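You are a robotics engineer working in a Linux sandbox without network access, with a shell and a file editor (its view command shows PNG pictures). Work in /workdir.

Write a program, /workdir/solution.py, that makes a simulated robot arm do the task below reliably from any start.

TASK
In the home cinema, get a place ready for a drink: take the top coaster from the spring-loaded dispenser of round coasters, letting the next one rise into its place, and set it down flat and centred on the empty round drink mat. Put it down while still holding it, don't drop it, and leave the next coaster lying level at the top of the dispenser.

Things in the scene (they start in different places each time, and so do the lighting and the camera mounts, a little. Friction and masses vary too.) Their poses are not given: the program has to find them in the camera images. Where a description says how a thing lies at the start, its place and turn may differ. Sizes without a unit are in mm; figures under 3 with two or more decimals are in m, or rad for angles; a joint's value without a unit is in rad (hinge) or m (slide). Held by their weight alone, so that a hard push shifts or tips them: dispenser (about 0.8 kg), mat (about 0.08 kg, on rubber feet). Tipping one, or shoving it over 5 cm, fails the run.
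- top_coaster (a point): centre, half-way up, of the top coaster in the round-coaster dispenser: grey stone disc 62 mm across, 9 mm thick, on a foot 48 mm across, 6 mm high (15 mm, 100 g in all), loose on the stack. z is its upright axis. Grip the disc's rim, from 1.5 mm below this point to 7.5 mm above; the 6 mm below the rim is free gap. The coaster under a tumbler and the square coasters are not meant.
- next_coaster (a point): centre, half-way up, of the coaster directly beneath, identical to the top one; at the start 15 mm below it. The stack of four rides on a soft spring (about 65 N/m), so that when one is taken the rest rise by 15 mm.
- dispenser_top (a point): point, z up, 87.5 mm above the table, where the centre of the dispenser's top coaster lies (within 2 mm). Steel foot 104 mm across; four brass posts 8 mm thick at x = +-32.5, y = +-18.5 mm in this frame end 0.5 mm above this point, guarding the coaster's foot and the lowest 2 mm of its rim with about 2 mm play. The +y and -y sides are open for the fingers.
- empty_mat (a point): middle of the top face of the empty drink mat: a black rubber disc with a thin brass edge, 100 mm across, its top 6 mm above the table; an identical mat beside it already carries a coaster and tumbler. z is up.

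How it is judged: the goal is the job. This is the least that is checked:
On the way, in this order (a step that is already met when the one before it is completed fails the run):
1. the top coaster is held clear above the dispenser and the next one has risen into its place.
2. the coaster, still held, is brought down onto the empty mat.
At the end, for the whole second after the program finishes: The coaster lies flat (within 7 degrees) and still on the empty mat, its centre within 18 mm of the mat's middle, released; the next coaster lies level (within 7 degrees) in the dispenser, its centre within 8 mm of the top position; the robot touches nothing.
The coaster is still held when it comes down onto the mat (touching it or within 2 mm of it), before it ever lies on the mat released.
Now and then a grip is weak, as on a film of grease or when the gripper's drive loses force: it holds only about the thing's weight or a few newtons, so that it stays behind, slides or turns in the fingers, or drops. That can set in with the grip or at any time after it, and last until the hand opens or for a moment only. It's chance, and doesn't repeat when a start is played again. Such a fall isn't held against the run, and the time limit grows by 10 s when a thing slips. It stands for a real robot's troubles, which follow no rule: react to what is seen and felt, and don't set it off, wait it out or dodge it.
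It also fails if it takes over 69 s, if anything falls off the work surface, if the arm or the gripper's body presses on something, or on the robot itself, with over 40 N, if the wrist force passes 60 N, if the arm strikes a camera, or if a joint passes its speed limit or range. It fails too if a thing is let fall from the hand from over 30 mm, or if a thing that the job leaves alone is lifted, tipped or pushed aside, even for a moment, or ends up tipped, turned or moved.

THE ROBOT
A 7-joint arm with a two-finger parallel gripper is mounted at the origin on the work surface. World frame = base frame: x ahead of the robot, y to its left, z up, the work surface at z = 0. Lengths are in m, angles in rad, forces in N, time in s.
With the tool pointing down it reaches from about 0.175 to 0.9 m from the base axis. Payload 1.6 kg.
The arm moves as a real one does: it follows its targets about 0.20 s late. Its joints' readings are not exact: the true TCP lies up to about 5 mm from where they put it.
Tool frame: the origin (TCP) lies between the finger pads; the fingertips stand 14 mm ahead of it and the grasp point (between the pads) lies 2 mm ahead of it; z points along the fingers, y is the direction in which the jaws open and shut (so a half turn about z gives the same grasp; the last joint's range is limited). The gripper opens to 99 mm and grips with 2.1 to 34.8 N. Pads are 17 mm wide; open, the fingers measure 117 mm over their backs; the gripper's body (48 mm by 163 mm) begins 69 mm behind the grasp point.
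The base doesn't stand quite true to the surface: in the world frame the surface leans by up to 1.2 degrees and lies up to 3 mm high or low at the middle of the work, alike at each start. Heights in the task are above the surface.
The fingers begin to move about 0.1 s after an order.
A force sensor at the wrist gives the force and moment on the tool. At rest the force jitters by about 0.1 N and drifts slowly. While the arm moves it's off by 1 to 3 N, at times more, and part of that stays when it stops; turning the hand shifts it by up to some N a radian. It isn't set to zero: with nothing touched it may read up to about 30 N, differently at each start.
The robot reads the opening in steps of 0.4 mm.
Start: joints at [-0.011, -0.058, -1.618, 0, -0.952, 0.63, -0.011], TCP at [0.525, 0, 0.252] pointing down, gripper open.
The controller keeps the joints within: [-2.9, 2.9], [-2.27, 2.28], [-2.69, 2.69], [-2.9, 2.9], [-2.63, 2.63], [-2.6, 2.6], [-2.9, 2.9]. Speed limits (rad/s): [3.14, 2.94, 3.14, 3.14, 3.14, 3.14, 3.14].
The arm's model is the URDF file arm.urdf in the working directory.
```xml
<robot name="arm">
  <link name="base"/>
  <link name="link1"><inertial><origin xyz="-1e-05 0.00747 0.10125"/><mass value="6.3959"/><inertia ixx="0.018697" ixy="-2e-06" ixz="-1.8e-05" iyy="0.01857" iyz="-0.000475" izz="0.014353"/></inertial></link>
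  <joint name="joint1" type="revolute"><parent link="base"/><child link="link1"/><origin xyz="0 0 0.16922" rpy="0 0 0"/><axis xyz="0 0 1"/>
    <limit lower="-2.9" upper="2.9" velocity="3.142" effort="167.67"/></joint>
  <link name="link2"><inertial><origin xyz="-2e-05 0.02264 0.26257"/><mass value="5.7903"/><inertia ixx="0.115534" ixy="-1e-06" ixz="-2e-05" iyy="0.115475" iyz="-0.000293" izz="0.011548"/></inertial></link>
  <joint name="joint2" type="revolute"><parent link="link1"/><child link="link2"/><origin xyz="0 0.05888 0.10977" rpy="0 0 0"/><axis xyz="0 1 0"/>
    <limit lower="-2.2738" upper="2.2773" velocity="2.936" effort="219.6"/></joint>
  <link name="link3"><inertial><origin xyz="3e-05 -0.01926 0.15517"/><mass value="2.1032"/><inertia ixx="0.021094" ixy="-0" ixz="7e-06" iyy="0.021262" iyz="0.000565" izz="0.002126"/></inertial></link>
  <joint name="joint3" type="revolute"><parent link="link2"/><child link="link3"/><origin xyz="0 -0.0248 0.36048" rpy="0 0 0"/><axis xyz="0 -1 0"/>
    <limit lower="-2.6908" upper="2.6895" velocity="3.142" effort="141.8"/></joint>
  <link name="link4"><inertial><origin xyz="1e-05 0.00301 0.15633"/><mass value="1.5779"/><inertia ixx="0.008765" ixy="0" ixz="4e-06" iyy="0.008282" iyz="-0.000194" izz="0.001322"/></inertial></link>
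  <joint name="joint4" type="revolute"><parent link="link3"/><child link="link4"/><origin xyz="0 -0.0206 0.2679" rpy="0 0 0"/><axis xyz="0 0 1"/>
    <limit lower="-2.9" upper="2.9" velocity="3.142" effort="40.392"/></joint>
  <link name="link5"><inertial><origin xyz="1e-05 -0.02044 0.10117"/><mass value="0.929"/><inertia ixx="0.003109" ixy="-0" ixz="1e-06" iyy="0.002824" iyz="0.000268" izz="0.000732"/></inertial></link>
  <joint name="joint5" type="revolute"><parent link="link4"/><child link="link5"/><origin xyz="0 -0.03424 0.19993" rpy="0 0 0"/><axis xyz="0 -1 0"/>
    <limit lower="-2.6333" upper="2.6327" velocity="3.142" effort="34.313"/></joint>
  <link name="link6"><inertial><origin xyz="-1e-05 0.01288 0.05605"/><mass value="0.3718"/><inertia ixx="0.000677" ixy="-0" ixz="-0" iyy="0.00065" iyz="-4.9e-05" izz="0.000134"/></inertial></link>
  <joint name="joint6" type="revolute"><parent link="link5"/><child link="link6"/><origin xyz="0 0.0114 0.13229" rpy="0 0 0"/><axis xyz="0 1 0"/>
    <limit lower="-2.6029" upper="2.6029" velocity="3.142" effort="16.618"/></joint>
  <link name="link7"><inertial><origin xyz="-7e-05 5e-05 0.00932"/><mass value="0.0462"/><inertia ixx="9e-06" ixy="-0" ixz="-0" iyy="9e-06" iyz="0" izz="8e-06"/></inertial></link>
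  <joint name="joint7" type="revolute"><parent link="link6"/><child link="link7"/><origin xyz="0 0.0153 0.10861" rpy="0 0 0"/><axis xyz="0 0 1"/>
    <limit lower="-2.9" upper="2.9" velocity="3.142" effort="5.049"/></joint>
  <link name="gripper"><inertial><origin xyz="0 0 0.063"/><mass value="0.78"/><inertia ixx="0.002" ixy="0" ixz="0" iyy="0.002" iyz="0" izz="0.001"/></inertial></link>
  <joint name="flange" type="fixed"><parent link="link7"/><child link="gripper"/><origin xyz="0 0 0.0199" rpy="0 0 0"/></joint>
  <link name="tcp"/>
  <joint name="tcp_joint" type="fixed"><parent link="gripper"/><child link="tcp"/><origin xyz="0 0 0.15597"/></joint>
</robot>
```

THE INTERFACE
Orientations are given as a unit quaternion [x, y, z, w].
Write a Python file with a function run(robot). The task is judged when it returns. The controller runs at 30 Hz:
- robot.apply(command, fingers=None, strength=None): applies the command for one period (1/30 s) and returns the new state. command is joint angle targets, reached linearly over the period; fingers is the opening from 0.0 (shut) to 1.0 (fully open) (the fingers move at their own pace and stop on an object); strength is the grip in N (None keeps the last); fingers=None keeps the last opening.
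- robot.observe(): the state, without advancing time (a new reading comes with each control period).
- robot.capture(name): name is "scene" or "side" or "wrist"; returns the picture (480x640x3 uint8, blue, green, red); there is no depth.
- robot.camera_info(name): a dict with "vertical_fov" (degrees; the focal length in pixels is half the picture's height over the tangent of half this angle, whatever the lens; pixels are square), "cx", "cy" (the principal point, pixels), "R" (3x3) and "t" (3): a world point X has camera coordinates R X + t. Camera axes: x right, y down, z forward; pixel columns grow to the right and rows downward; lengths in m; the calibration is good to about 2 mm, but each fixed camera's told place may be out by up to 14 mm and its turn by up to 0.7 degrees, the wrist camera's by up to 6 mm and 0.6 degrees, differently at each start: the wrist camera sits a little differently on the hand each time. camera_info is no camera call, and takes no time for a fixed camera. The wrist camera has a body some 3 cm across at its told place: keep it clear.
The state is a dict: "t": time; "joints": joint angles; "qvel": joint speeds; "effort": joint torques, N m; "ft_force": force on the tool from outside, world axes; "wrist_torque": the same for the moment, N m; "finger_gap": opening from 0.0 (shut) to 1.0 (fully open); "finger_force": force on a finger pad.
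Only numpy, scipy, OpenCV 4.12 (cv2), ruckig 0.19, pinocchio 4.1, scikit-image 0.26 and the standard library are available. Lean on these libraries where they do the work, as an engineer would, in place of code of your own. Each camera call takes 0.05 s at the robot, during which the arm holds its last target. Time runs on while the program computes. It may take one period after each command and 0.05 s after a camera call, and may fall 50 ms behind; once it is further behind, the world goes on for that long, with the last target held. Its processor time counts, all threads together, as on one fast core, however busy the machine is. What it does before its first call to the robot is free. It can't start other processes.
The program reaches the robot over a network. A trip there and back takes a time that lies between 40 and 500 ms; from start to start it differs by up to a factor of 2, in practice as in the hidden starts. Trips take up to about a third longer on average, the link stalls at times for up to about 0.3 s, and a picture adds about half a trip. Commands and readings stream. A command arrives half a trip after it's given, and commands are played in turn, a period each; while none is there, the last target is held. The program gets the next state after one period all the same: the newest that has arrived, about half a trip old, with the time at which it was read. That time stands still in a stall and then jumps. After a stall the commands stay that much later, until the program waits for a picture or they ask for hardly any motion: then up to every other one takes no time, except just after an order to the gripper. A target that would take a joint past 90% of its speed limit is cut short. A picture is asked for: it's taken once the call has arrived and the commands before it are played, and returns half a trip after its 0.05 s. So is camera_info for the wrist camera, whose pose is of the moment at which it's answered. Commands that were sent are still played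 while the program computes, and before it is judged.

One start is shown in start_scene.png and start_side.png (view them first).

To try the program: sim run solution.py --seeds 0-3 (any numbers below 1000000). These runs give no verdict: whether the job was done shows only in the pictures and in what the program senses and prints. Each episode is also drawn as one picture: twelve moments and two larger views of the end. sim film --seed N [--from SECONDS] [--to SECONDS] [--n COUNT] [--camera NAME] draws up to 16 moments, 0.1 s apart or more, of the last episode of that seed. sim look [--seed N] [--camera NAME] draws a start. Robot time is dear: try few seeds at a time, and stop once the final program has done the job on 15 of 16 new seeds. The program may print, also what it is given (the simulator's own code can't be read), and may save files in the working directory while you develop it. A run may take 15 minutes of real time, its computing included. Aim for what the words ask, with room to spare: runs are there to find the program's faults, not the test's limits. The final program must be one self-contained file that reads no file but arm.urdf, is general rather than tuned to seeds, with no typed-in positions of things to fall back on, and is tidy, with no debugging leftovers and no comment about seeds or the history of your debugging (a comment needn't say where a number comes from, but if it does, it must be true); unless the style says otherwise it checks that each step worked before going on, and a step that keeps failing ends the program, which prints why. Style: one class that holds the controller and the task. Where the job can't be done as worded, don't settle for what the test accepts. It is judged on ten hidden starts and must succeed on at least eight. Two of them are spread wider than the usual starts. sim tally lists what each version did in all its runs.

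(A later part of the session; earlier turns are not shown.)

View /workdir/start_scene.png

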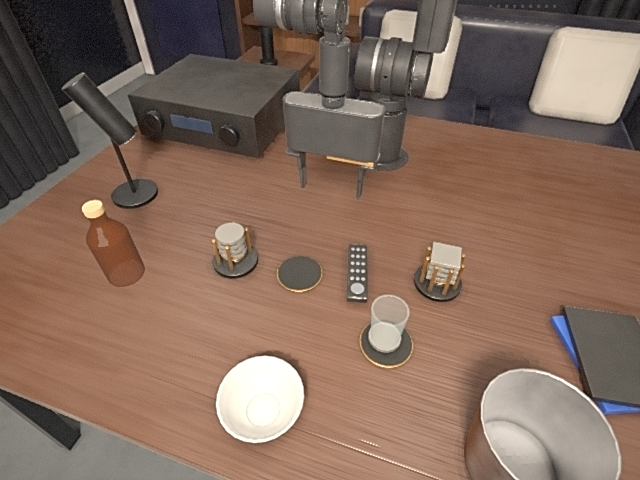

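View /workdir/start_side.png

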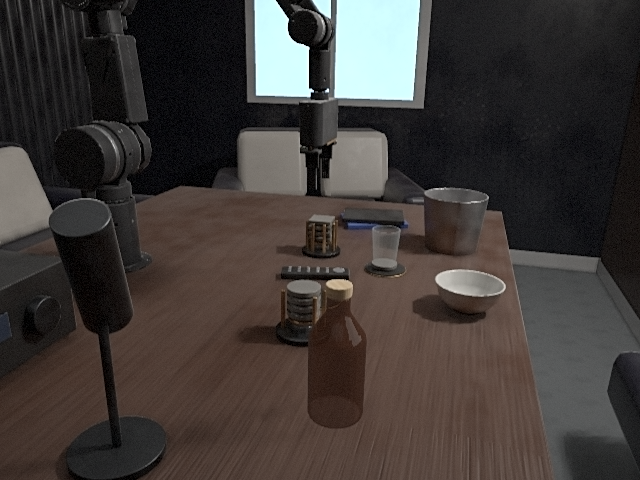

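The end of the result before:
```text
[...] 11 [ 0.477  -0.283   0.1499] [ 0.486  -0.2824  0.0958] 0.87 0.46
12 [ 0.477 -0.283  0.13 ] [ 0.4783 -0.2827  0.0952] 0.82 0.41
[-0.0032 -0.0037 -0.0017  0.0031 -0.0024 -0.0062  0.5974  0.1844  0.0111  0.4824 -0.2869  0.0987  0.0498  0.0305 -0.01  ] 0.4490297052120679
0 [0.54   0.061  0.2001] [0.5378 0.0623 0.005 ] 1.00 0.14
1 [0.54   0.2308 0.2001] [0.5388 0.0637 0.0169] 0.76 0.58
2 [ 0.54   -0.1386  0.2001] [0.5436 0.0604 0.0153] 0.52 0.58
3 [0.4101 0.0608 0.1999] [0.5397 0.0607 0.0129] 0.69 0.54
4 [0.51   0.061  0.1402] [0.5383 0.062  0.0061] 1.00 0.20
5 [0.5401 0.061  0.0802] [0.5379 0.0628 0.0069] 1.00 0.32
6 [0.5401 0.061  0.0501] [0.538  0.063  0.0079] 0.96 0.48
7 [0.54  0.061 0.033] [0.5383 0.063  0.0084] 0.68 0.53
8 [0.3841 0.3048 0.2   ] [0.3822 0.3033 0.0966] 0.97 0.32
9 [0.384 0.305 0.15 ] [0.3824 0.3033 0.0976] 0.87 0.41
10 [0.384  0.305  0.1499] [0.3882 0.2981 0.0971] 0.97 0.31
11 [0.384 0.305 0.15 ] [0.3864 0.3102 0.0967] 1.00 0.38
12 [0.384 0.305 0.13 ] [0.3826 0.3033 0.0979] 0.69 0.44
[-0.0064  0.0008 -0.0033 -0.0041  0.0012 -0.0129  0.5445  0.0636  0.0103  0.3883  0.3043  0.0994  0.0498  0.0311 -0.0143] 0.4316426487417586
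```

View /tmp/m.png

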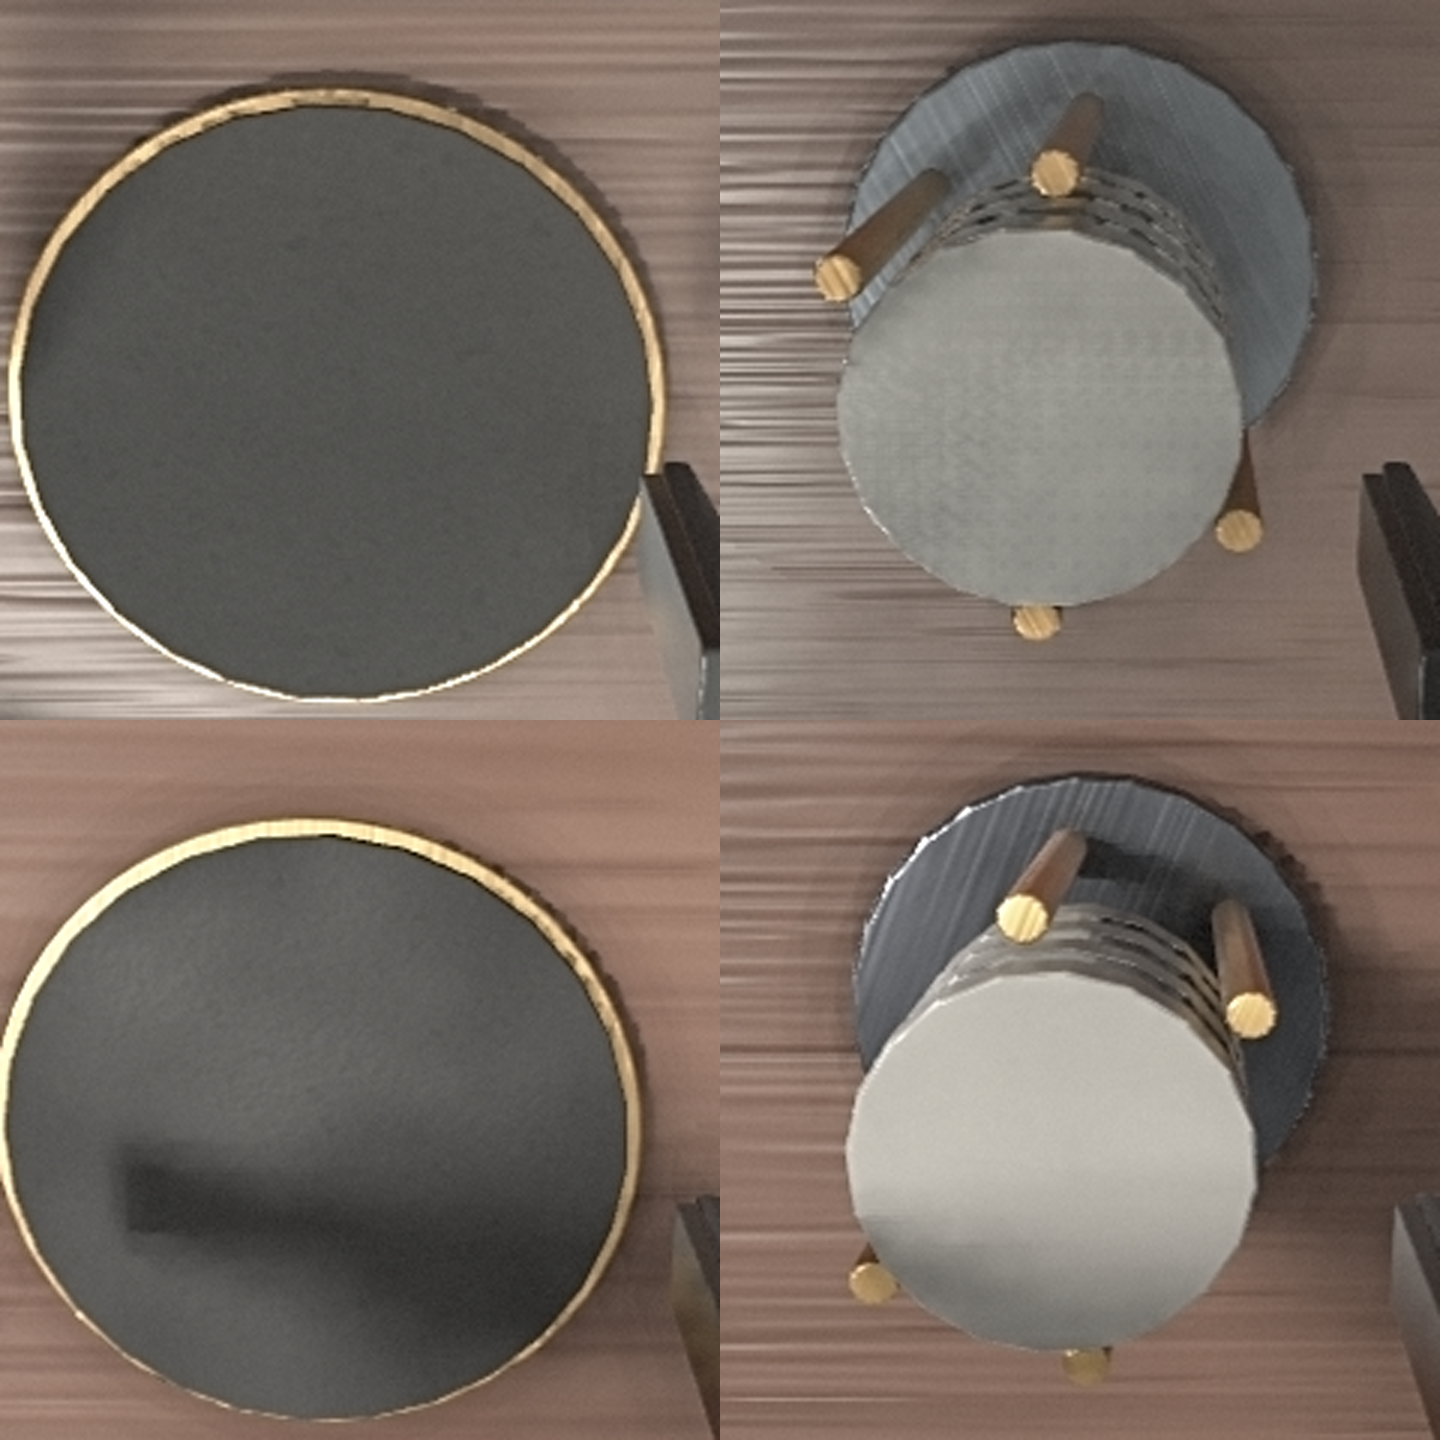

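```bash
cd /workdir; cat > solution.py <<'E'
"""Take the top round coaster from its dispenser and set it down on the empty drink mat.

Everything is found with the wrist camera, as circles of known size. The camera's seat on
the hand is calibrated on the empty mat: sideways from two views a quarter turn apart, in
height by touching the mat with the fingertips. The hand always points straight down, so
its pose is a position and a yaw (the direction of the side that carries the camera).
"""
from types import SimpleNamespace

import cv2
import numpy as np
import pinocchio as pin
import ruckig
from scipy.ndimage import gaussian_filter1d
from scipy.optimize import least_squares
from skimage.feature import peak_local_max

PERIOD = 1 / 30
UP = np.array([0.0, 0.0, 1.0])

# Sizes of the things; heights are those of their top faces above the table.
MAT_RADIUS, MAT_TOP = 0.0498, 0.006
COASTER_RADIUS, COASTER_HEIGHT = 0.0308, 0.015
STACK_TOP = 0.095
POSTS = np.array([[x, y, -0.007] for x in (-0.0325, 0.0325) for y in (-0.0185, 0.0185)])
TALL_RADIUS = 0.046              # covers a tumbler or a dispenser

# The hand.
TIP = 0.014                      # fingertips ahead of the TCP
FULL_GAP, OPEN_GAP = 0.099, 0.082
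BODY_HALF_SIZE = (0.024, 0.082)
GRIP_FORCE = 25.0
STACK_GRIP_DEPTH = 0.011         # fingertips below the coaster's top face: in the free gap
LOOSE_GRIP_DEPTH = 0.008         # the same on the table: above the edge of a mat

# Motion. Limits are speed, acceleration and jerk along each axis.
FAST, CARRY, SLOW = (0.40, 0.9, 4.0), (0.25, 0.5, 2.5), (0.06, 0.25, 1.5)
TURN = (1.4, 3.5, 15.0)
TRAVEL_Z = 0.165                 # TCP height at which the hand clears tumbler and dispensers
OVERVIEW_Z = 0.38
SURVEY_POSES = [(0.56, 0.0, 0.47), (0.50, 0.22, 0.44), (0.50, -0.22, 0.44), (0.68, 0.0, 0.42)]
TOUCH_FORCE = 3.0
MAX_LEAD = 0.0025                # how far the target may run ahead of a feeling hand

MAP_CELL = 0.002
RAYS = 90
MAX_TRIES = 4


class CoasterServer:
    """The arm's controller, its vision and the task. A failed step raises RuntimeError."""

    def __init__(self, robot):
        self.robot = robot
        self.model = pin.buildModelFromUrdf("arm.urdf")
        self.data = self.model.createData()
        self.tcp = self.model.getFrameId("tcp")
        cells = np.mgrid[0.15:0.95:MAP_CELL, -0.6:0.6:MAP_CELL]
        self.map = np.stack([*cells, np.zeros_like(cells[0])], axis=-1)

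        self.state = robot.observe()
        self.joints = np.array(self.state["joints"])
        self.posture = self.joints.copy()
        tool = self.tool_pose(self.joints)
        self.position = tool[:3, 3].copy()
        self.yaw = np.arctan2(-tool[1, 0], -tool[0, 0])
        self.gap = 0.0
        self.last_held = self.position

        info = robot.camera_info("wrist")
        self.focal = 240 / np.tan(np.radians(info["vertical_fov"]) / 2)
        self.principal = np.array([info["cx"], info["cy"]])
        told = pin.SE3(np.array(info["R"]), np.array(info["t"])).inverse().homogeneous
        self.mount = np.linalg.inv(tool) @ told

        self.mat = None              # middle of the empty mat's top face
        self.mat_yaw = None          # yaw at which the hand has room over the mat
        self.stack = None            # middle of the top face of the dispenser's top coaster
        self.stack_yaw = None        # yaw at which the fingers pass between the posts
        self.tall = []               # places of things that the hand's body could hit

    # ------------------------------------------------------------------ motion

    @staticmethod
    def turn(yaw):
        return pin.rpy.rpyToMatrix(0.0, 0.0, yaw)

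    @staticmethod
    def bearing(point):
        return np.arctan2(point[1], point[0])

    def tool_pose(self, joints):
        pin.framesForwardKinematics(self.model, self.data, np.asarray(joints))
        return self.data.oMf[self.tcp].homogeneous.copy()

    def measured_position(self):
        return self.tool_pose(self.state["joints"])[:3, 3]

    def solve_joints(self, position, yaw):
        """Damped least squares from the last target, drawn towards the start posture."""
        rotation = pin.rpy.rpyToMatrix(0.0, np.pi, yaw)
        joints = self.joints.copy()
        travel = min(np.linalg.norm(position - self.position), 0.01)
        pull = 3 * travel * (self.posture - joints) * [0, 1, 1, 1, 1, 1, 0]
        for _ in range(3):
            tool = self.tool_pose(joints)
            error = np.r_[position - tool[:3, 3], pin.log3(rotation @ tool[:3, :3].T)]
            jac = pin.computeFrameJacobian(self.model, self.data, joints, self.tcp,
                                           pin.LOCAL_WORLD_ALIGNED)
            damped = jac @ jac.T + 1e-5 * np.eye(6)
            joints += pull + jac.T @ np.linalg.solve(damped, error - jac @ pull)
            pull = np.zeros(7)
        if np.abs(error).max() > 0.002 or np.any(np.abs(joints) > self.model.upperPositionLimit - 0.05):
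            raise RuntimeError(f"the arm cannot reach {position.round(3)}")
        return joints

    def step(self):
        self.state = self.robot.apply(self.joints, fingers=self.gap / FULL_GAP, strength=GRIP_FORCE)
        if self.holding():
            self.last_held = self.measured_position()

    def step_to(self, position, yaw):
        """One period towards a nearby pose, or more if a joint would otherwise be too fast."""
        start, goal = self.joints, self.solve_joints(position, yaw)
        self.position, self.yaw = position, yaw
        count = int(np.max(np.abs(goal - start) / (0.75 * self.model.velocityLimit * PERIOD))) + 1
        for self.joints in np.linspace(start, goal, count + 1)[1:]:
            self.step()

    def wait(self, seconds):
        for _ in range(round(seconds / PERIOD)):
            self.step()

    def settle(self):
        """Wait until the readings, which come late, show the arm at its target."""
        for _ in range(45):
            self.step()
            if np.linalg.norm(self.measured_position() - self.position) < 0.0005:
                return

    def move(self, position, yaw=None, limits=FAST):
        """Move the TCP along a straight line."""
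        plan = ruckig.InputParameter(4)
        plan.current_position = [*self.position, self.yaw]
        plan.target_position = [*position, self.yaw if yaw is None else yaw]
        plan.max_velocity, plan.max_acceleration, plan.max_jerk = (
            [along] * 3 + [about] for along, about in zip(limits, TURN))
        plan.synchronization = ruckig.Synchronization.Phase
        path = ruckig.Trajectory(4)
        ruckig.Ruckig(4).calculate(plan, path)
        for time in np.arange(0, path.duration, PERIOD) + PERIOD:
            pose = path.at_time(min(time, path.duration))[0]
            self.step_to(np.array(pose[:3]), pose[3])

    def move_to_height(self, z, limits=FAST):
        self.move([*self.position[:2], z], limits=limits)

    def travel(self, position, yaw, limits=FAST):
        """Go to a pose, crossing the table no lower than the travel height."""
        if np.linalg.norm((position - self.position)[:2]) > 0.02:
            if self.position[2] < TRAVEL_Z - 0.005:
                self.move_to_height(TRAVEL_Z, limits)
            self.move([*position[:2], max(position[2], TRAVEL_Z)], yaw, limits)
        self.move(position, yaw, limits)

    def mean_force(self):
        readings = []
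        for _ in range(5):
            self.step()
            readings.append(self.state["ft_force"][2])
        return np.mean(readings)

    def feel_down(self, floor, speed, gentle_below=-np.inf):
        """Creep down until the hand meets something (True) or the TCP is at floor (False)."""
        self.settle()
        zero = self.mean_force()
        deadline = self.state["t"] + 10.0
        while self.state["t"] < deadline:
            actual = self.measured_position()[2]
            if self.state["ft_force"][2] - zero > TOUCH_FORCE:
                self.wait(0.3)
                force = self.mean_force()
                if force - zero > TOUCH_FORCE + 1.0:
                    self.move_to_height(self.measured_position()[2], SLOW)
                    return True
                zero = force
            elif actual < floor + 0.0005:
                return False
            else:
                advance = speed * PERIOD * (0.4 if self.position[2] < gentle_below else 1.0)
                z = max(self.position[2] - advance, actual - MAX_LEAD, floor)
                self.step_to(np.r_[self.position[:2], z], self.yaw)
        raise RuntimeError("the hand does not come down")

    def holding(self):
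        """Whether the jaws, told to shut, are held apart by a coaster."""
        gap = self.state["finger_gap"] * FULL_GAP
        return self.gap == 0.0 and abs(gap - 2 * COASTER_RADIUS) < 0.005

    def open_hand(self):
        self.gap = OPEN_GAP
        for _ in range(60):
            self.step()
            if self.state["finger_gap"] * FULL_GAP > OPEN_GAP - 0.004:
                return
        raise RuntimeError("the hand does not open")

    def close_hand(self):
        """Close gently on a coaster; True if it is then gripped firmly."""
        for self.gap in np.linspace(self.gap, 2 * COASTER_RADIUS - 0.004, 14):
            self.step()
        self.gap = 0.0
        firm = 0
        for _ in range(45):
            self.step()
            firm += self.holding() and self.state["finger_force"] > 0.6 * GRIP_FORCE
            if firm >= 5:
                return True
        return False

    # ------------------------------------------------------------------ vision

    def look(self):
        """A wrist picture taken at rest, with the poses of tool and camera."""
        self.wait(0.35)
        image = self.robot.capture("wrist").astype(np.float32)
        self.step()
        tool = self.tool_pose(self.state["joints"])
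        return SimpleNamespace(image=image, tool=tool, camera=tool @ self.mount)

    def project(self, view, points):
        local = (points - view.camera[:3, 3]) @ view.camera[:3, :3]
        return self.focal * local[..., :2] / np.maximum(local[..., 2:], 0.01) + self.principal

    def colours(self, view, points):
        """The picture's colours at a two-dimensional array of world points."""
        pixels = self.project(view, points).astype(np.float32)
        return cv2.remap(view.image, pixels, None, cv2.INTER_LINEAR, borderMode=cv2.BORDER_REPLICATE)

    @staticmethod
    def disc_frame(lean):
        return pin.exp3(np.array([lean[0], lean[1], 0.0]))

    def rings(self, centre, radii, lean=(0.0, 0.0)):
        """Points on concentric circles, indexed by direction and radius."""
        angles = np.linspace(0, 2 * np.pi, RAYS, endpoint=False)
        spokes = np.c_[np.cos(angles), np.sin(angles)] @ self.disc_frame(lean)[:, :2].T
        return centre + spokes[:, None] * np.asarray(radii)[:, None]

    def circle_candidates(self, view, z, radius, dark):
        """Centres of dark or bright discs of this radius at this height, the likeliest first."""
        shade = np.log(self.colours(view, self.map + z * UP)[..., 2 if dark else 1] + 10)
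        shade = cv2.GaussianBlur(shade, (0, 0), 0.6)
        slope = np.array([cv2.Sobel(shade, -1, 0, 1), cv2.Sobel(shade, -1, 1, 0)]) / 8
        slope /= np.hypot(*slope) + 0.02
        reach = int(radius / MAP_CELL) + 3
        offsets = np.mgrid[-reach:reach + 1, -reach:reach + 1]
        distance = np.hypot(*offsets) + 1e-9
        ring = np.exp(-0.5 * ((distance - radius / MAP_CELL) / 0.8) ** 2)
        kernels = offsets / distance * ring / ring.sum() * (1 if dark else -1)
        score = sum(cv2.filter2D(s, -1, k) for s, k in zip(slope, kernels))
        peaks = peak_local_max(score, min_distance=10, threshold_abs=0.3, num_peaks=5)
        return [self.map[i, j] + z * UP for i, j in peaks]

    def edge_rays(self, view, pose, radius, band, dark):
        """Lines of sight to the strongest edge on each spoke, within band of a circle."""
        points = self.rings(pose[:3], np.linspace(radius - band, radius + band, 61), pose[3:])
        pixel = np.linalg.norm(pose[:3] - view.camera[:3, 3]) / self.focal
        spacing = 2 * band / 60 / pixel
        slope = gaussian_filter1d(self.colours(view, points), 0.7 / spacing, axis=1, order=1,
                                  mode="nearest") / spacing
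        strength = slope[..., 2] if dark else np.linalg.norm(slope, axis=-1)
        spoke, best = np.arange(RAYS), strength.argmax(axis=1)
        found = (strength[spoke, best] > 4) & (best > 0) & (best < 60)
        return points[spoke, best][found] - view.camera[:3, 3]

    def fit_circle(self, view, guess, radius, dark, may_lean=False):
        """Fit a disc's pose to its edge. Support is the share of its rim that was seen."""
        eye = view.camera[:3, 3]
        pixel = np.linalg.norm(guess - eye) / self.focal
        pose = np.r_[guess, 0.0, 0.0]

        def misfit(pose, rays):
            normal = self.disc_frame(pose[3:])[:, 2]
            hits = eye + rays * ((pose[:3] - eye) @ normal / (rays @ normal))[:, None]
            off_rim = (np.linalg.norm(hits - pose[:3], axis=1) - radius) / pixel
            return np.r_[off_rim, pose[3:] * (2.0 if may_lean else 1000.0)]

        for band, scale in ((0.009, 1.5), (0.004, 0.7), (2.5 * pixel, 0.5)):
            rays = self.edge_rays(view, pose, radius, band, dark)
            if len(rays) < RAYS / 4:
                return SimpleNamespace(centre=guess, tilt=0.0, support=0.0)
            fit = least_squares(misfit, pose, args=(rays,), loss="cauchy", f_scale=scale,
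                                x_scale="jac", ftol=1e-4, max_nfev=15)
            pose = fit.x
        support = np.sum(np.abs(fit.fun[:-2]) < 1.0) / RAYS
        return SimpleNamespace(centre=pose[:3], tilt=np.degrees(np.hypot(*pose[3:])), support=support)

    def face(self, view, centre, radius):
        """Brightness of a disc's face, and whether it is of one plain grey."""
        colours = self.colours(view, self.rings(centre, np.linspace(0.1, 0.8, 8) * radius))
        blue, green, red = np.median(colours, axis=(0, 1))
        low, high = np.percentile(colours[..., 1], [10, 90])
        return green, high - low < 0.3 * green + 10 and abs(red - blue) < 0.2 * green

    def find_posts(self, view, centre):
        """The yaw of the dispenser's posts round a coaster, or None if it has no such posts."""
        yaws = np.radians(np.arange(-90, 90, 2)) + self.bearing(centre)
        spots = (POSTS[:, None] + self.rings(0.0, [0.002])[::10, 0]).reshape(-1, 3)
        colours = self.colours(view, np.array([centre + spots @ self.turn(yaw).T for yaw in yaws]))
        brass = (colours[..., 1] - colours[..., 0]).reshape(len(yaws), len(POSTS), -1).mean(axis=-1)
        brass -= np.median(brass)
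        best = np.minimum(brass, 40).sum(axis=1).argmax()
        return yaws[best] if np.sort(brass[best])[1] > 10 else None

    def scan(self, view):
        """Note the empty mat, the round dispenser and the tall things that a view shows."""
        for guess in self.circle_candidates(view, MAT_TOP, MAT_RADIUS, dark=True):
            disc = self.fit_circle(view, guess, MAT_RADIUS, dark=True)
            if disc.support < 0.6 or abs(disc.centre[2] - MAT_TOP) > 0.04:
                continue
            brightness, plain = self.face(view, disc.centre, MAT_RADIUS)
            if not (plain and brightness < np.median(view.image[..., 2])):
                if self.mat is None or np.linalg.norm((guess - self.mat)[:2]) > MAT_RADIUS:
                    self.tall.append(guess)
            elif self.mat is None and disc.support > 0.8:
                self.mat = guess
        for guess in self.circle_candidates(view, STACK_TOP, COASTER_RADIUS, dark=False):
            brightness, plain = self.face(view, guess, COASTER_RADIUS)
            if not plain or brightness < 0.8 * np.median(view.image[..., 1]):
                continue
            self.tall.append(guess)
            if self.stack is None:
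                disc = self.fit_circle(view, guess, COASTER_RADIUS, dark=False)
                if disc.support > 0.75 and abs(disc.centre[2] - STACK_TOP) < 0.03:
                    self.stack_yaw = self.find_posts(view, disc.centre)
                    self.stack = None if self.stack_yaw is None else guess

    def overview(self, point):
        """A view from high above a point that shows what stands round it."""
        reach = np.clip(np.hypot(*point[:2]) - 0.03, 0.35, 0.72)
        yaw = self.bearing(point)
        self.travel(self.turn(yaw) @ [reach, 0.0, OVERVIEW_Z], yaw)
        return self.look()

    def roomiest_yaw(self, view, point, own_radius):
        """The yaw at which body and fingers, lowered at a point, stay furthest from other things."""
        offsets = np.stack([*np.mgrid[-0.13:0.13:0.004, -0.13:0.13:0.004], np.zeros((65, 65))], axis=-1)
        cells = offsets + [*point[:2], MAT_TOP]
        colours = cv2.blur(self.colours(view, cells), (2, 2))
        wood = np.median(view.image[:300:4, ::4], axis=(0, 1))
        redness = (colours[..., 2] + 1) / (colours[..., 0] + 1) - 1
        clutter = redness < 0.3 * (wood[2] / wood[0] - 1)
        clutter &= np.linalg.norm(offsets, axis=-1) > own_radius + 0.006
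        tall = np.zeros_like(clutter)
        for place in self.tall:
            tall |= np.linalg.norm((cells - place)[..., :2], axis=-1) < TALL_RADIUS

        def nearness(points, centre, half_size):
            outside = np.maximum(np.abs(np.abs(points[:, :2]) - centre) - half_size, 0)
            return np.exp(-np.linalg.norm(outside, axis=1) / 0.008).sum()

        def cost(yaw):
            local = offsets @ self.turn(yaw)
            return (30 * nearness(local[tall], (0, 0), BODY_HALF_SIZE)
                    + 0.3 * nearness(local[clutter], (0, 0), BODY_HALF_SIZE)
                    + 3 * nearness(local[clutter], (0, OPEN_GAP / 2 + 0.005), (0.009, 0.005))
                    + 3 * abs(yaw - self.bearing(point)))

        return min(self.bearing(point) + np.radians(np.arange(-90, 91, 10)), key=cost)

    def measure(self, guess, radius, dark, may_lean=False, view=None):
        """Measure a disc close up, in new pictures if need be; None if it is not there."""
        for _ in range(2):
            view = view or self.look()
            disc = self.fit_circle(view, guess, radius, dark, may_lean)
            if disc.support < 0.7:
                seen = self.circle_candidates(view, guess[2], radius, dark)
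                fits = [self.fit_circle(view, start, radius, dark, may_lean) for start in seen
                        if np.linalg.norm(start - guess) < 0.03]
                disc = max([disc, *fits], key=lambda fit: fit.support)
            if disc.support >= 0.55:
                disc.view = view
                return disc
            view = None
        return None

    # ------------------------------------------------------------------ task

    def report(self, text):
        print(f"{self.state['t']:5.1f} s  {text}")

    def survey(self):
        for position in SURVEY_POSES:
            self.move(position, 0.0)
            self.scan(self.look())
            if self.mat is not None and self.stack is not None:
                self.report(f"mat near {self.mat[:2].round(3)}, dispenser near {self.stack[:2].round(3)}")
                return
        raise RuntimeError("found no " + ("empty mat" if self.mat is None else "round dispenser"))

    def calibrate_on_mat(self):
        """Correct the camera's place on the hand, and with it the place of the mat."""
        view = self.overview(self.mat)
        self.scan(view)
        self.mat_yaw = self.roomiest_yaw(view, self.mat, MAT_RADIUS)
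        quarter = np.copysign(np.pi / 2, self.bearing(self.mat) - self.mat_yaw)
        above = self.mat + 0.10 * UP
        rows, seen = [], []
        for yaw in (self.mat_yaw + quarter, self.mat_yaw):
            self.travel(above, yaw)
            disc = self.measure(self.mat, MAT_RADIUS, dark=True)
            if disc is None:
                raise RuntimeError("the mat is not seen from close up")
            rows.append(np.c_[np.eye(2), -disc.view.tool[:2, :2]])
            seen.append(disc.centre)
        middle, shift = np.split(np.linalg.solve(np.vstack(rows), np.ravel(np.array(seen)[:, :2])), 2)

        seen_z = seen[-1][2]
        self.move([*middle, seen_z + TIP + 0.009])
        if not self.feel_down(seen_z + TIP - 0.012, 0.005):
            raise RuntimeError("the fingertips did not meet the mat")
        self.mat = np.r_[middle, self.position[2] - TIP]
        shift = np.r_[shift, seen_z - self.mat[2]]
        if np.linalg.norm(shift) > 0.016:
            raise RuntimeError(f"implausible camera shift {shift.round(4)}")
        self.mount[:3, 3] += shift
        self.move_to_height(TRAVEL_Z)
        self.report(f"camera shift {(1000 * shift).round(1)} mm, mat at {self.mat.round(4)}")

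    def sight_coaster(self, guess, yaw, in_stack):
        """Bring the open hand just above a coaster; returns its top face's middle and the yaw."""
        self.gap = OPEN_GAP
        for height in (0.055, 0.025, 0.025):
            self.travel(guess + (TIP + height) * UP, yaw)
            disc = self.measure(guess, COASTER_RADIUS, dark=False, may_lean=not in_stack)
            if disc is None:
                raise RuntimeError("the coaster is not seen from close up")
            posts = self.find_posts(disc.view, disc.centre) if in_stack else None
            if posts is not None:
                yaw += (posts - yaw + np.pi / 2) % np.pi - np.pi / 2
            error, guess = np.linalg.norm(disc.centre - guess), disc.centre
            if height < 0.05 and error < 0.003:
                return guess, yaw
        raise RuntimeError("the views of the coaster do not agree")

    def coaster_in_hand(self, expected):
        """The held coaster, with its place relative to the TCP; None if the hand is empty."""
        view = self.look()
        if not self.holding():
            return None
        guess = (view.tool @ [*expected, 1])[:3]
        disc = self.measure(guess, COASTER_RADIUS, dark=False, may_lean=True, view=view)
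        if disc is None:
            disc = SimpleNamespace(centre=guess, tilt=0.0, view=view)
            self.report("the coaster is felt in the hand but not seen clearly")
        disc.offset = (np.linalg.inv(disc.view.tool) @ [*disc.centre, 1])[:3]
        return disc if self.holding() else None

    def pick(self, guess, yaw, in_stack):
        """Grip a coaster by its rim and lift it; returns it as seen in the hand, or None."""
        top, yaw = self.sight_coaster(guess, yaw, in_stack)
        depth = STACK_GRIP_DEPTH if in_stack else LOOSE_GRIP_DEPTH
        grip = top + (TIP - depth) * UP
        if in_stack:
            self.stack, self.stack_yaw = top, yaw
            self.move(top + (TIP + 0.008) * UP, yaw, SLOW)
            self.move(grip, yaw, SLOW)
            self.settle()
        else:
            self.move(grip + 0.022 * UP, yaw, SLOW)
            if self.feel_down(grip[2], 0.008):
                self.move_to_height(self.position[2] + 0.001, SLOW)
        expected = np.array([0.0, 0.0, self.position[2] - top[2]])
        for _ in range(MAX_TRIES):
            if self.close_hand():
                break
            self.report("the grip is not firm: gripping again")
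            self.open_hand()
        else:
            raise RuntimeError("no firm grip on the coaster")
        self.move_to_height(grip[2] + 0.06, SLOW)
        held = self.coaster_in_hand(expected)
        if held is not None:
            self.report(f"coaster lifted: {(1000 * (held.offset - expected)).round(1)} mm from where "
                        f"it was gripped, tilted {held.tilt:.1f} degrees")
        return held

    def check_next_coaster(self):
        """Step back so that the camera sees past the held coaster, down on the dispenser."""
        for back in (0.055, 0.075):
            self.move(np.r_[self.stack[:2], self.position[2]] - self.turn(self.yaw) @ [back, 0, 0],
                      limits=CARRY)
            disc = self.measure(self.stack, COASTER_RADIUS, dark=False, may_lean=True)
            if disc is not None and np.linalg.norm(disc.centre - self.stack) < 0.008:
                self.report(f"next coaster {(1000 * (disc.centre - self.stack)).round(1)} mm from "
                            f"the top position, tilted {disc.tilt:.1f} degrees")
                return
        raise RuntimeError("the next coaster has not risen into place")

    def place(self, held):
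        """Carry the coaster to the mat and let go once it rests there; False if it is lost."""
        self.travel(self.mat + (TIP + 0.045) * UP, self.mat_yaw, CARRY)
        held = self.coaster_in_hand(held.offset)
        if held is None:
            return False
        goal = self.mat + COASTER_HEIGHT * UP - (held.centre - held.view.tool[:3, 3])
        droop = COASTER_RADIUS * np.sin(np.radians(held.tilt))
        # From here down the fingers could land on the coaster, should it slip out.
        start = max(self.mat[2] + COASTER_HEIGHT + TIP + 0.002, goal[2] + droop + 0.004)
        self.move([*goal[:2], start], limits=SLOW)
        rests = self.feel_down(self.mat[2] + TIP - 0.003, 0.007, gentle_below=goal[2] + droop + 0.0015)
        if not self.holding():
            return False
        if not rests:
            raise RuntimeError("the coaster did not meet the mat")
        self.report(f"coaster on the mat, fingertips {1000 * (self.position[2] - TIP - self.mat[2]):.1f} mm above it")
        self.open_hand()
        return True

    def check_placed(self):
        """Lift the open hand away and see whether the coaster lies flat in the mat's middle."""
        self.move_to_height(self.position[2] + 0.02, SLOW)
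        self.move_to_height(self.mat[2] + 0.08)
        disc = self.measure(self.mat + COASTER_HEIGHT * UP, COASTER_RADIUS, dark=False, may_lean=True)
        if disc is None:
            return False
        error = disc.centre - self.mat - COASTER_HEIGHT * UP
        self.report(f"coaster {(1000 * error).round(1)} mm from the mat's middle, tilted {disc.tilt:.1f} degrees")
        return np.linalg.norm(error[:2]) < 0.008 and abs(error[2]) < 0.004 and disc.tilt < 7

    def find_lost_coaster(self):
        """Where to grip a coaster that left the hand: place, yaw and whether it is in the stack."""
        lost_at = self.last_held
        self.open_hand()
        self.move_to_height(max(self.position[2], TRAVEL_Z))
        self.gap = 0.0
        return self.stack, self.stack_yaw, True

    def serve(self):
        self.survey()
        self.calibrate_on_mat()
        guess, yaw, in_stack = self.stack, self.stack_yaw, True
        for _ in range(MAX_TRIES):
            held = self.pick(guess, yaw, in_stack)
            if held is not None:
                if in_stack:
                    self.check_next_coaster()
                if self.place(held) and self.check_placed():
                    return
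            self.report("the coaster is not where it should be: looking for it")
            guess, yaw, in_stack = self.find_lost_coaster()
        raise RuntimeError("the coaster keeps slipping")


def run(robot):
    server = CoasterServer(robot)
    try:
        server.serve()
        server.report("done")
    except RuntimeError as reason:
        server.report(f"stopped: {reason}")
E
cat > dev/off.py <<'E'
import sys,pickle,time,numpy as np,cv2,os
os.chdir('/workdir'); sys.path.insert(0,'/workdir')
from solution import *
np.set_printoptions(precision=4,suppress=True,linewidth=200)
s0=pickle.load(open('dev/sv_0.pkl','rb'))[0][1]
class R:
    def observe(s): return dict(joints=np.array([-0.011,-0.058,-1.618,0,-0.952,0.63,-0.011]),t=0)
    def camera_info(s,n): return s0['c']
def mk(): return CoasterServer(R())
def V(s): return SimpleNamespace(image=s['im'].astype(np.float32),tool=s['T'],camera=s['T']@s['X'])
E
cat > dev/t3.py <<'E'
from off import *
for n in range(4):
    for k,s in enumerate(pickle.load(open(f'dev/sv_{n}.pkl','rb'))[0][1:]):
        b=mk(); t=time.process_time(); v=V(s); b.scan(v); t=time.process_time()-t
        print(n,k,'%.2f'%t,b.mat,b.stack,b.stack_yaw,[tuple(p.round(2).tolist()) for p in b.tall], b.mat is not None and b.roomiest_yaw(v,b.mat,.05))
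for n,(M,K) in enumerate([((.594,.19,.006),(.477,-.283,.095)),((.54,.061,.006),(.384,.305,.095))]):
    for k,s in enumerate(pickle.load(open(f'dev/cl_{n}.pkl','rb'))[0]):
        v=V(s); a=(np.array(M),MAT_RADIUS,True) if k<8 else (np.array(K),COASTER_RADIUS,False)
        d=b.fit_circle(v,*a); e=b.fit_circle(v,*a,True); print(k,d.centre,'%.2f'%d.support,e.centre,'%.1f %.2f'%(e.tilt,e.support),k>7 and b.find_posts(v,d.centre))
E
cd dev; python3 t3.py
```

```text
0 0 0.18 [0.594 0.192 0.006] None None [(0.61, -0.12, 0.01), (0.48, -0.28, 0.1), (0.37, 0.14, 0.1)] 0.31263226607944683
0 1 0.16 [0.596 0.192 0.006] [ 0.476 -0.282  0.095] 0.4431431032790327 [(0.61, -0.12, 0.01), (0.48, -0.28, 0.1), (0.44, 0.29, 0.1), (0.29, 0.25, 0.1)] 0.3116498878113204
0 2 0.18 [0.594 0.19  0.006] None None [(0.61, -0.12, 0.01), (0.48, -0.27, 0.01), (0.44, 0.29, 0.1), (0.75, 0.03, 0.1), (0.25, 0.43, 0.1), (0.25, 0.37, 0.1)] 0.30958076983322913
0 3 0.20 None [ 0.478 -0.282  0.095] 0.4434955041235029 [(0.61, -0.12, 0.01), (0.48, -0.28, 0.1), (0.75, -0.03, 0.1), (0.26, 0.02, 0.1), (0.59, -0.13, 0.1)] False
1 0 0.14 None None None [(0.62, 0.15, 0.01)] False
1 1 0.25 [ 0.71  -0.008  0.006] None None [(0.62, 0.15, 0.01), (0.34, -0.27, 0.1), (0.43, 0.2, 0.1), (0.8, 0.05, 0.1)] 0.5123316467692526
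1 2 0.27 [ 0.708 -0.008  0.006] None None [(0.62, 0.15, 0.01), (0.42, 0.2, 0.1), (0.64, 0.48, 0.1), (0.76, 0.5, 0.1), (0.84, 0.5, 0.1)] -0.0112989541715557
1 3 0.16 [ 0.712 -0.006  0.006] [ 0.336 -0.272  0.095] 0.08906583870208196 [(0.62, 0.16, 0.01), (0.34, -0.27, 0.1)] -0.008426766823777338
2 0 0.18 None [0.52  0.192 0.095] -0.41567935941312983 [(0.62, -0.07, 0.01), (0.52, 0.19, 0.1), (0.48, -0.24, 0.1), (0.41, -0.06, 0.1)] False
2 1 0.16 [0.698 0.05  0.006] [0.522 0.194 0.095] -0.41381990625773746 [(0.62, -0.07, 0.01), (0.52, 0.19, 0.1), (0.48, -0.24, 0.1)] 0.5951098648971667
2 2 0.15 [0.696 0.05  0.006] [0.52  0.194 0.095] -0.4115139095906886 [(0.62, -0.07, 0.01), (0.52, 0.19, 0.1), (0.75, 0.1, 0.1)] 0.7698475788745882
2 3 0.18 [0.696 0.048 0.006] None None [(0.62, -0.07, 0.01), (0.52, 0.19, 0.01), (0.48, -0.24, 0.1), (0.75, 0.03, 0.1)] -0.28020936109782124
3 0 0.15 [0.538 0.062 0.006] None None [(0.68, -0.14, 0.01), (0.43, -0.2, 0.1)] 0.8128672027867542
3 1 0.17 [0.54  0.062 0.006] [0.388 0.306 0.095] -0.44714204669857704 [(0.68, -0.14, 0.01), (0.39, 0.31, 0.1), (0.43, -0.2, 0.1), (0.74, -0.01, 0.1)] 0.8124459556482948
3 2 0.20 [0.536 0.06  0.006] [0.384 0.304 0.095] -0.4133964854588299 [(0.68, -0.14, 0.01), (0.43, -0.19, 0.01), (0.38, 0.3, 0.1), (0.53, 0.49, 0.1), (0.43, -0.2, 0.1), (0.65, -0.1, 0.1)] 0.8096079226075101
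3 3 0.27 [0.542 0.06  0.006] None None [(0.68, -0.14, 0.01), (0.44, -0.2, 0.1), (0.75, -0.04, 0.1), (0.89, -0.04, 0.1), (0.81, -0.04, 0.1)] 0.8083838997175493
0 [0.5932 0.189  0.0077] 1.00 [0.5932 0.189  0.0067] 1.8 1.00 False
1 [0.5923 0.1887 0.0079] 0.98 [0.5923 0.1885 0.0076] 0.8 0.99 False
2 [0.5956 0.1869 0.0115] 0.76 [0.5951 0.1886 0.0091] 1.9 0.80 False
3 [0.5938 0.1885 0.0085] 0.74 [0.5938 0.1885 0.0083] 0.6 0.74 False
4 [0.5937 0.1883 0.0084] 1.00 [0.5938 0.1882 0.0081] 0.9 1.00 False
5 [0.5939 0.1882 0.0091] 0.98 [0.5938 0.1882 0.0084] 1.2 0.99 False
6 [0.594  0.1881 0.0096] 0.96 [0.594  0.1881 0.0088] 1.2 0.98 False
7 [0.5942 0.1881 0.0097] 0.81 [0.5941 0.1881 0.0092] 1.2 0.80 False
8 [ 0.4781 -0.2831  0.0946] 1.00 [ 0.4782 -0.2832  0.0947] 1.0 1.00 0.4428252987551722
9 [ 0.4783 -0.2828  0.0948] 0.93 [ 0.4783 -0.2828  0.0948] 0.7 0.92 0.4434335631144195
10 [ 0.4777 -0.2903  0.0949] 0.97 [ 0.4776 -0.2903  0.0949] 0.1 0.97 0.46622486073078906
11 [ 0.4857 -0.2825  0.0958] 0.87 [ 0.4858 -0.2824  0.0954] 0.6 0.88 0.45055974618621897
12 [ 0.4784 -0.2829  0.0951] 0.91 [ 0.4784 -0.2829  0.0949] 0.3 0.91 0.44344751067240495
0 [0.5378 0.0622 0.0054] 1.00 [0.5378 0.0622 0.0047] 0.9 1.00 False
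1 [0.5358 0.0622 0.0067] 0.94 [0.5357 0.0618 0.0056] 0.9 0.96 False
2 [0.541  0.0609 0.006 ] 0.81 [0.5405 0.0624 0.0039] 1.3 0.82 False
3 [0.5385 0.0608 0.006 ] 0.77 [0.5384 0.0608 0.0054] 1.8 0.77 False
4 [0.538  0.0619 0.0057] 1.00 [0.538  0.0619 0.0053] 0.8 1.00 False
5 [0.538  0.0625 0.0064] 1.00 [0.5379 0.0624 0.0059] 0.9 1.00 False
6 [0.5381 0.0626 0.0068] 0.99 [0.538  0.0625 0.0062] 1.0 0.99 False
7 [0.5382 0.0627 0.0071] 0.86 [0.5381 0.0626 0.0066] 1.0 0.86 False
8 [0.3825 0.3032 0.0976] 0.96 [0.3826 0.3031 0.098 ] 0.6 0.97 -0.41193349668415447
9 [0.3827 0.3031 0.0979] 0.93 [0.3825 0.303  0.0975] 1.0 0.93 -0.41224573240348306
10 [0.3884 0.2983 0.0974] 1.00 [0.3919 0.3117 0.1137] 30.0 0.67 -0.4271959270691873
11 [0.3862 0.31   0.0969] 0.97 [0.3862 0.31   0.0968] 0.9 0.98 -0.40568517087423883
12 [0.3827 0.3032 0.0976] 0.93 [0.3827 0.3032 0.0976] 0.4 0.94 -0.4121207064216177
```

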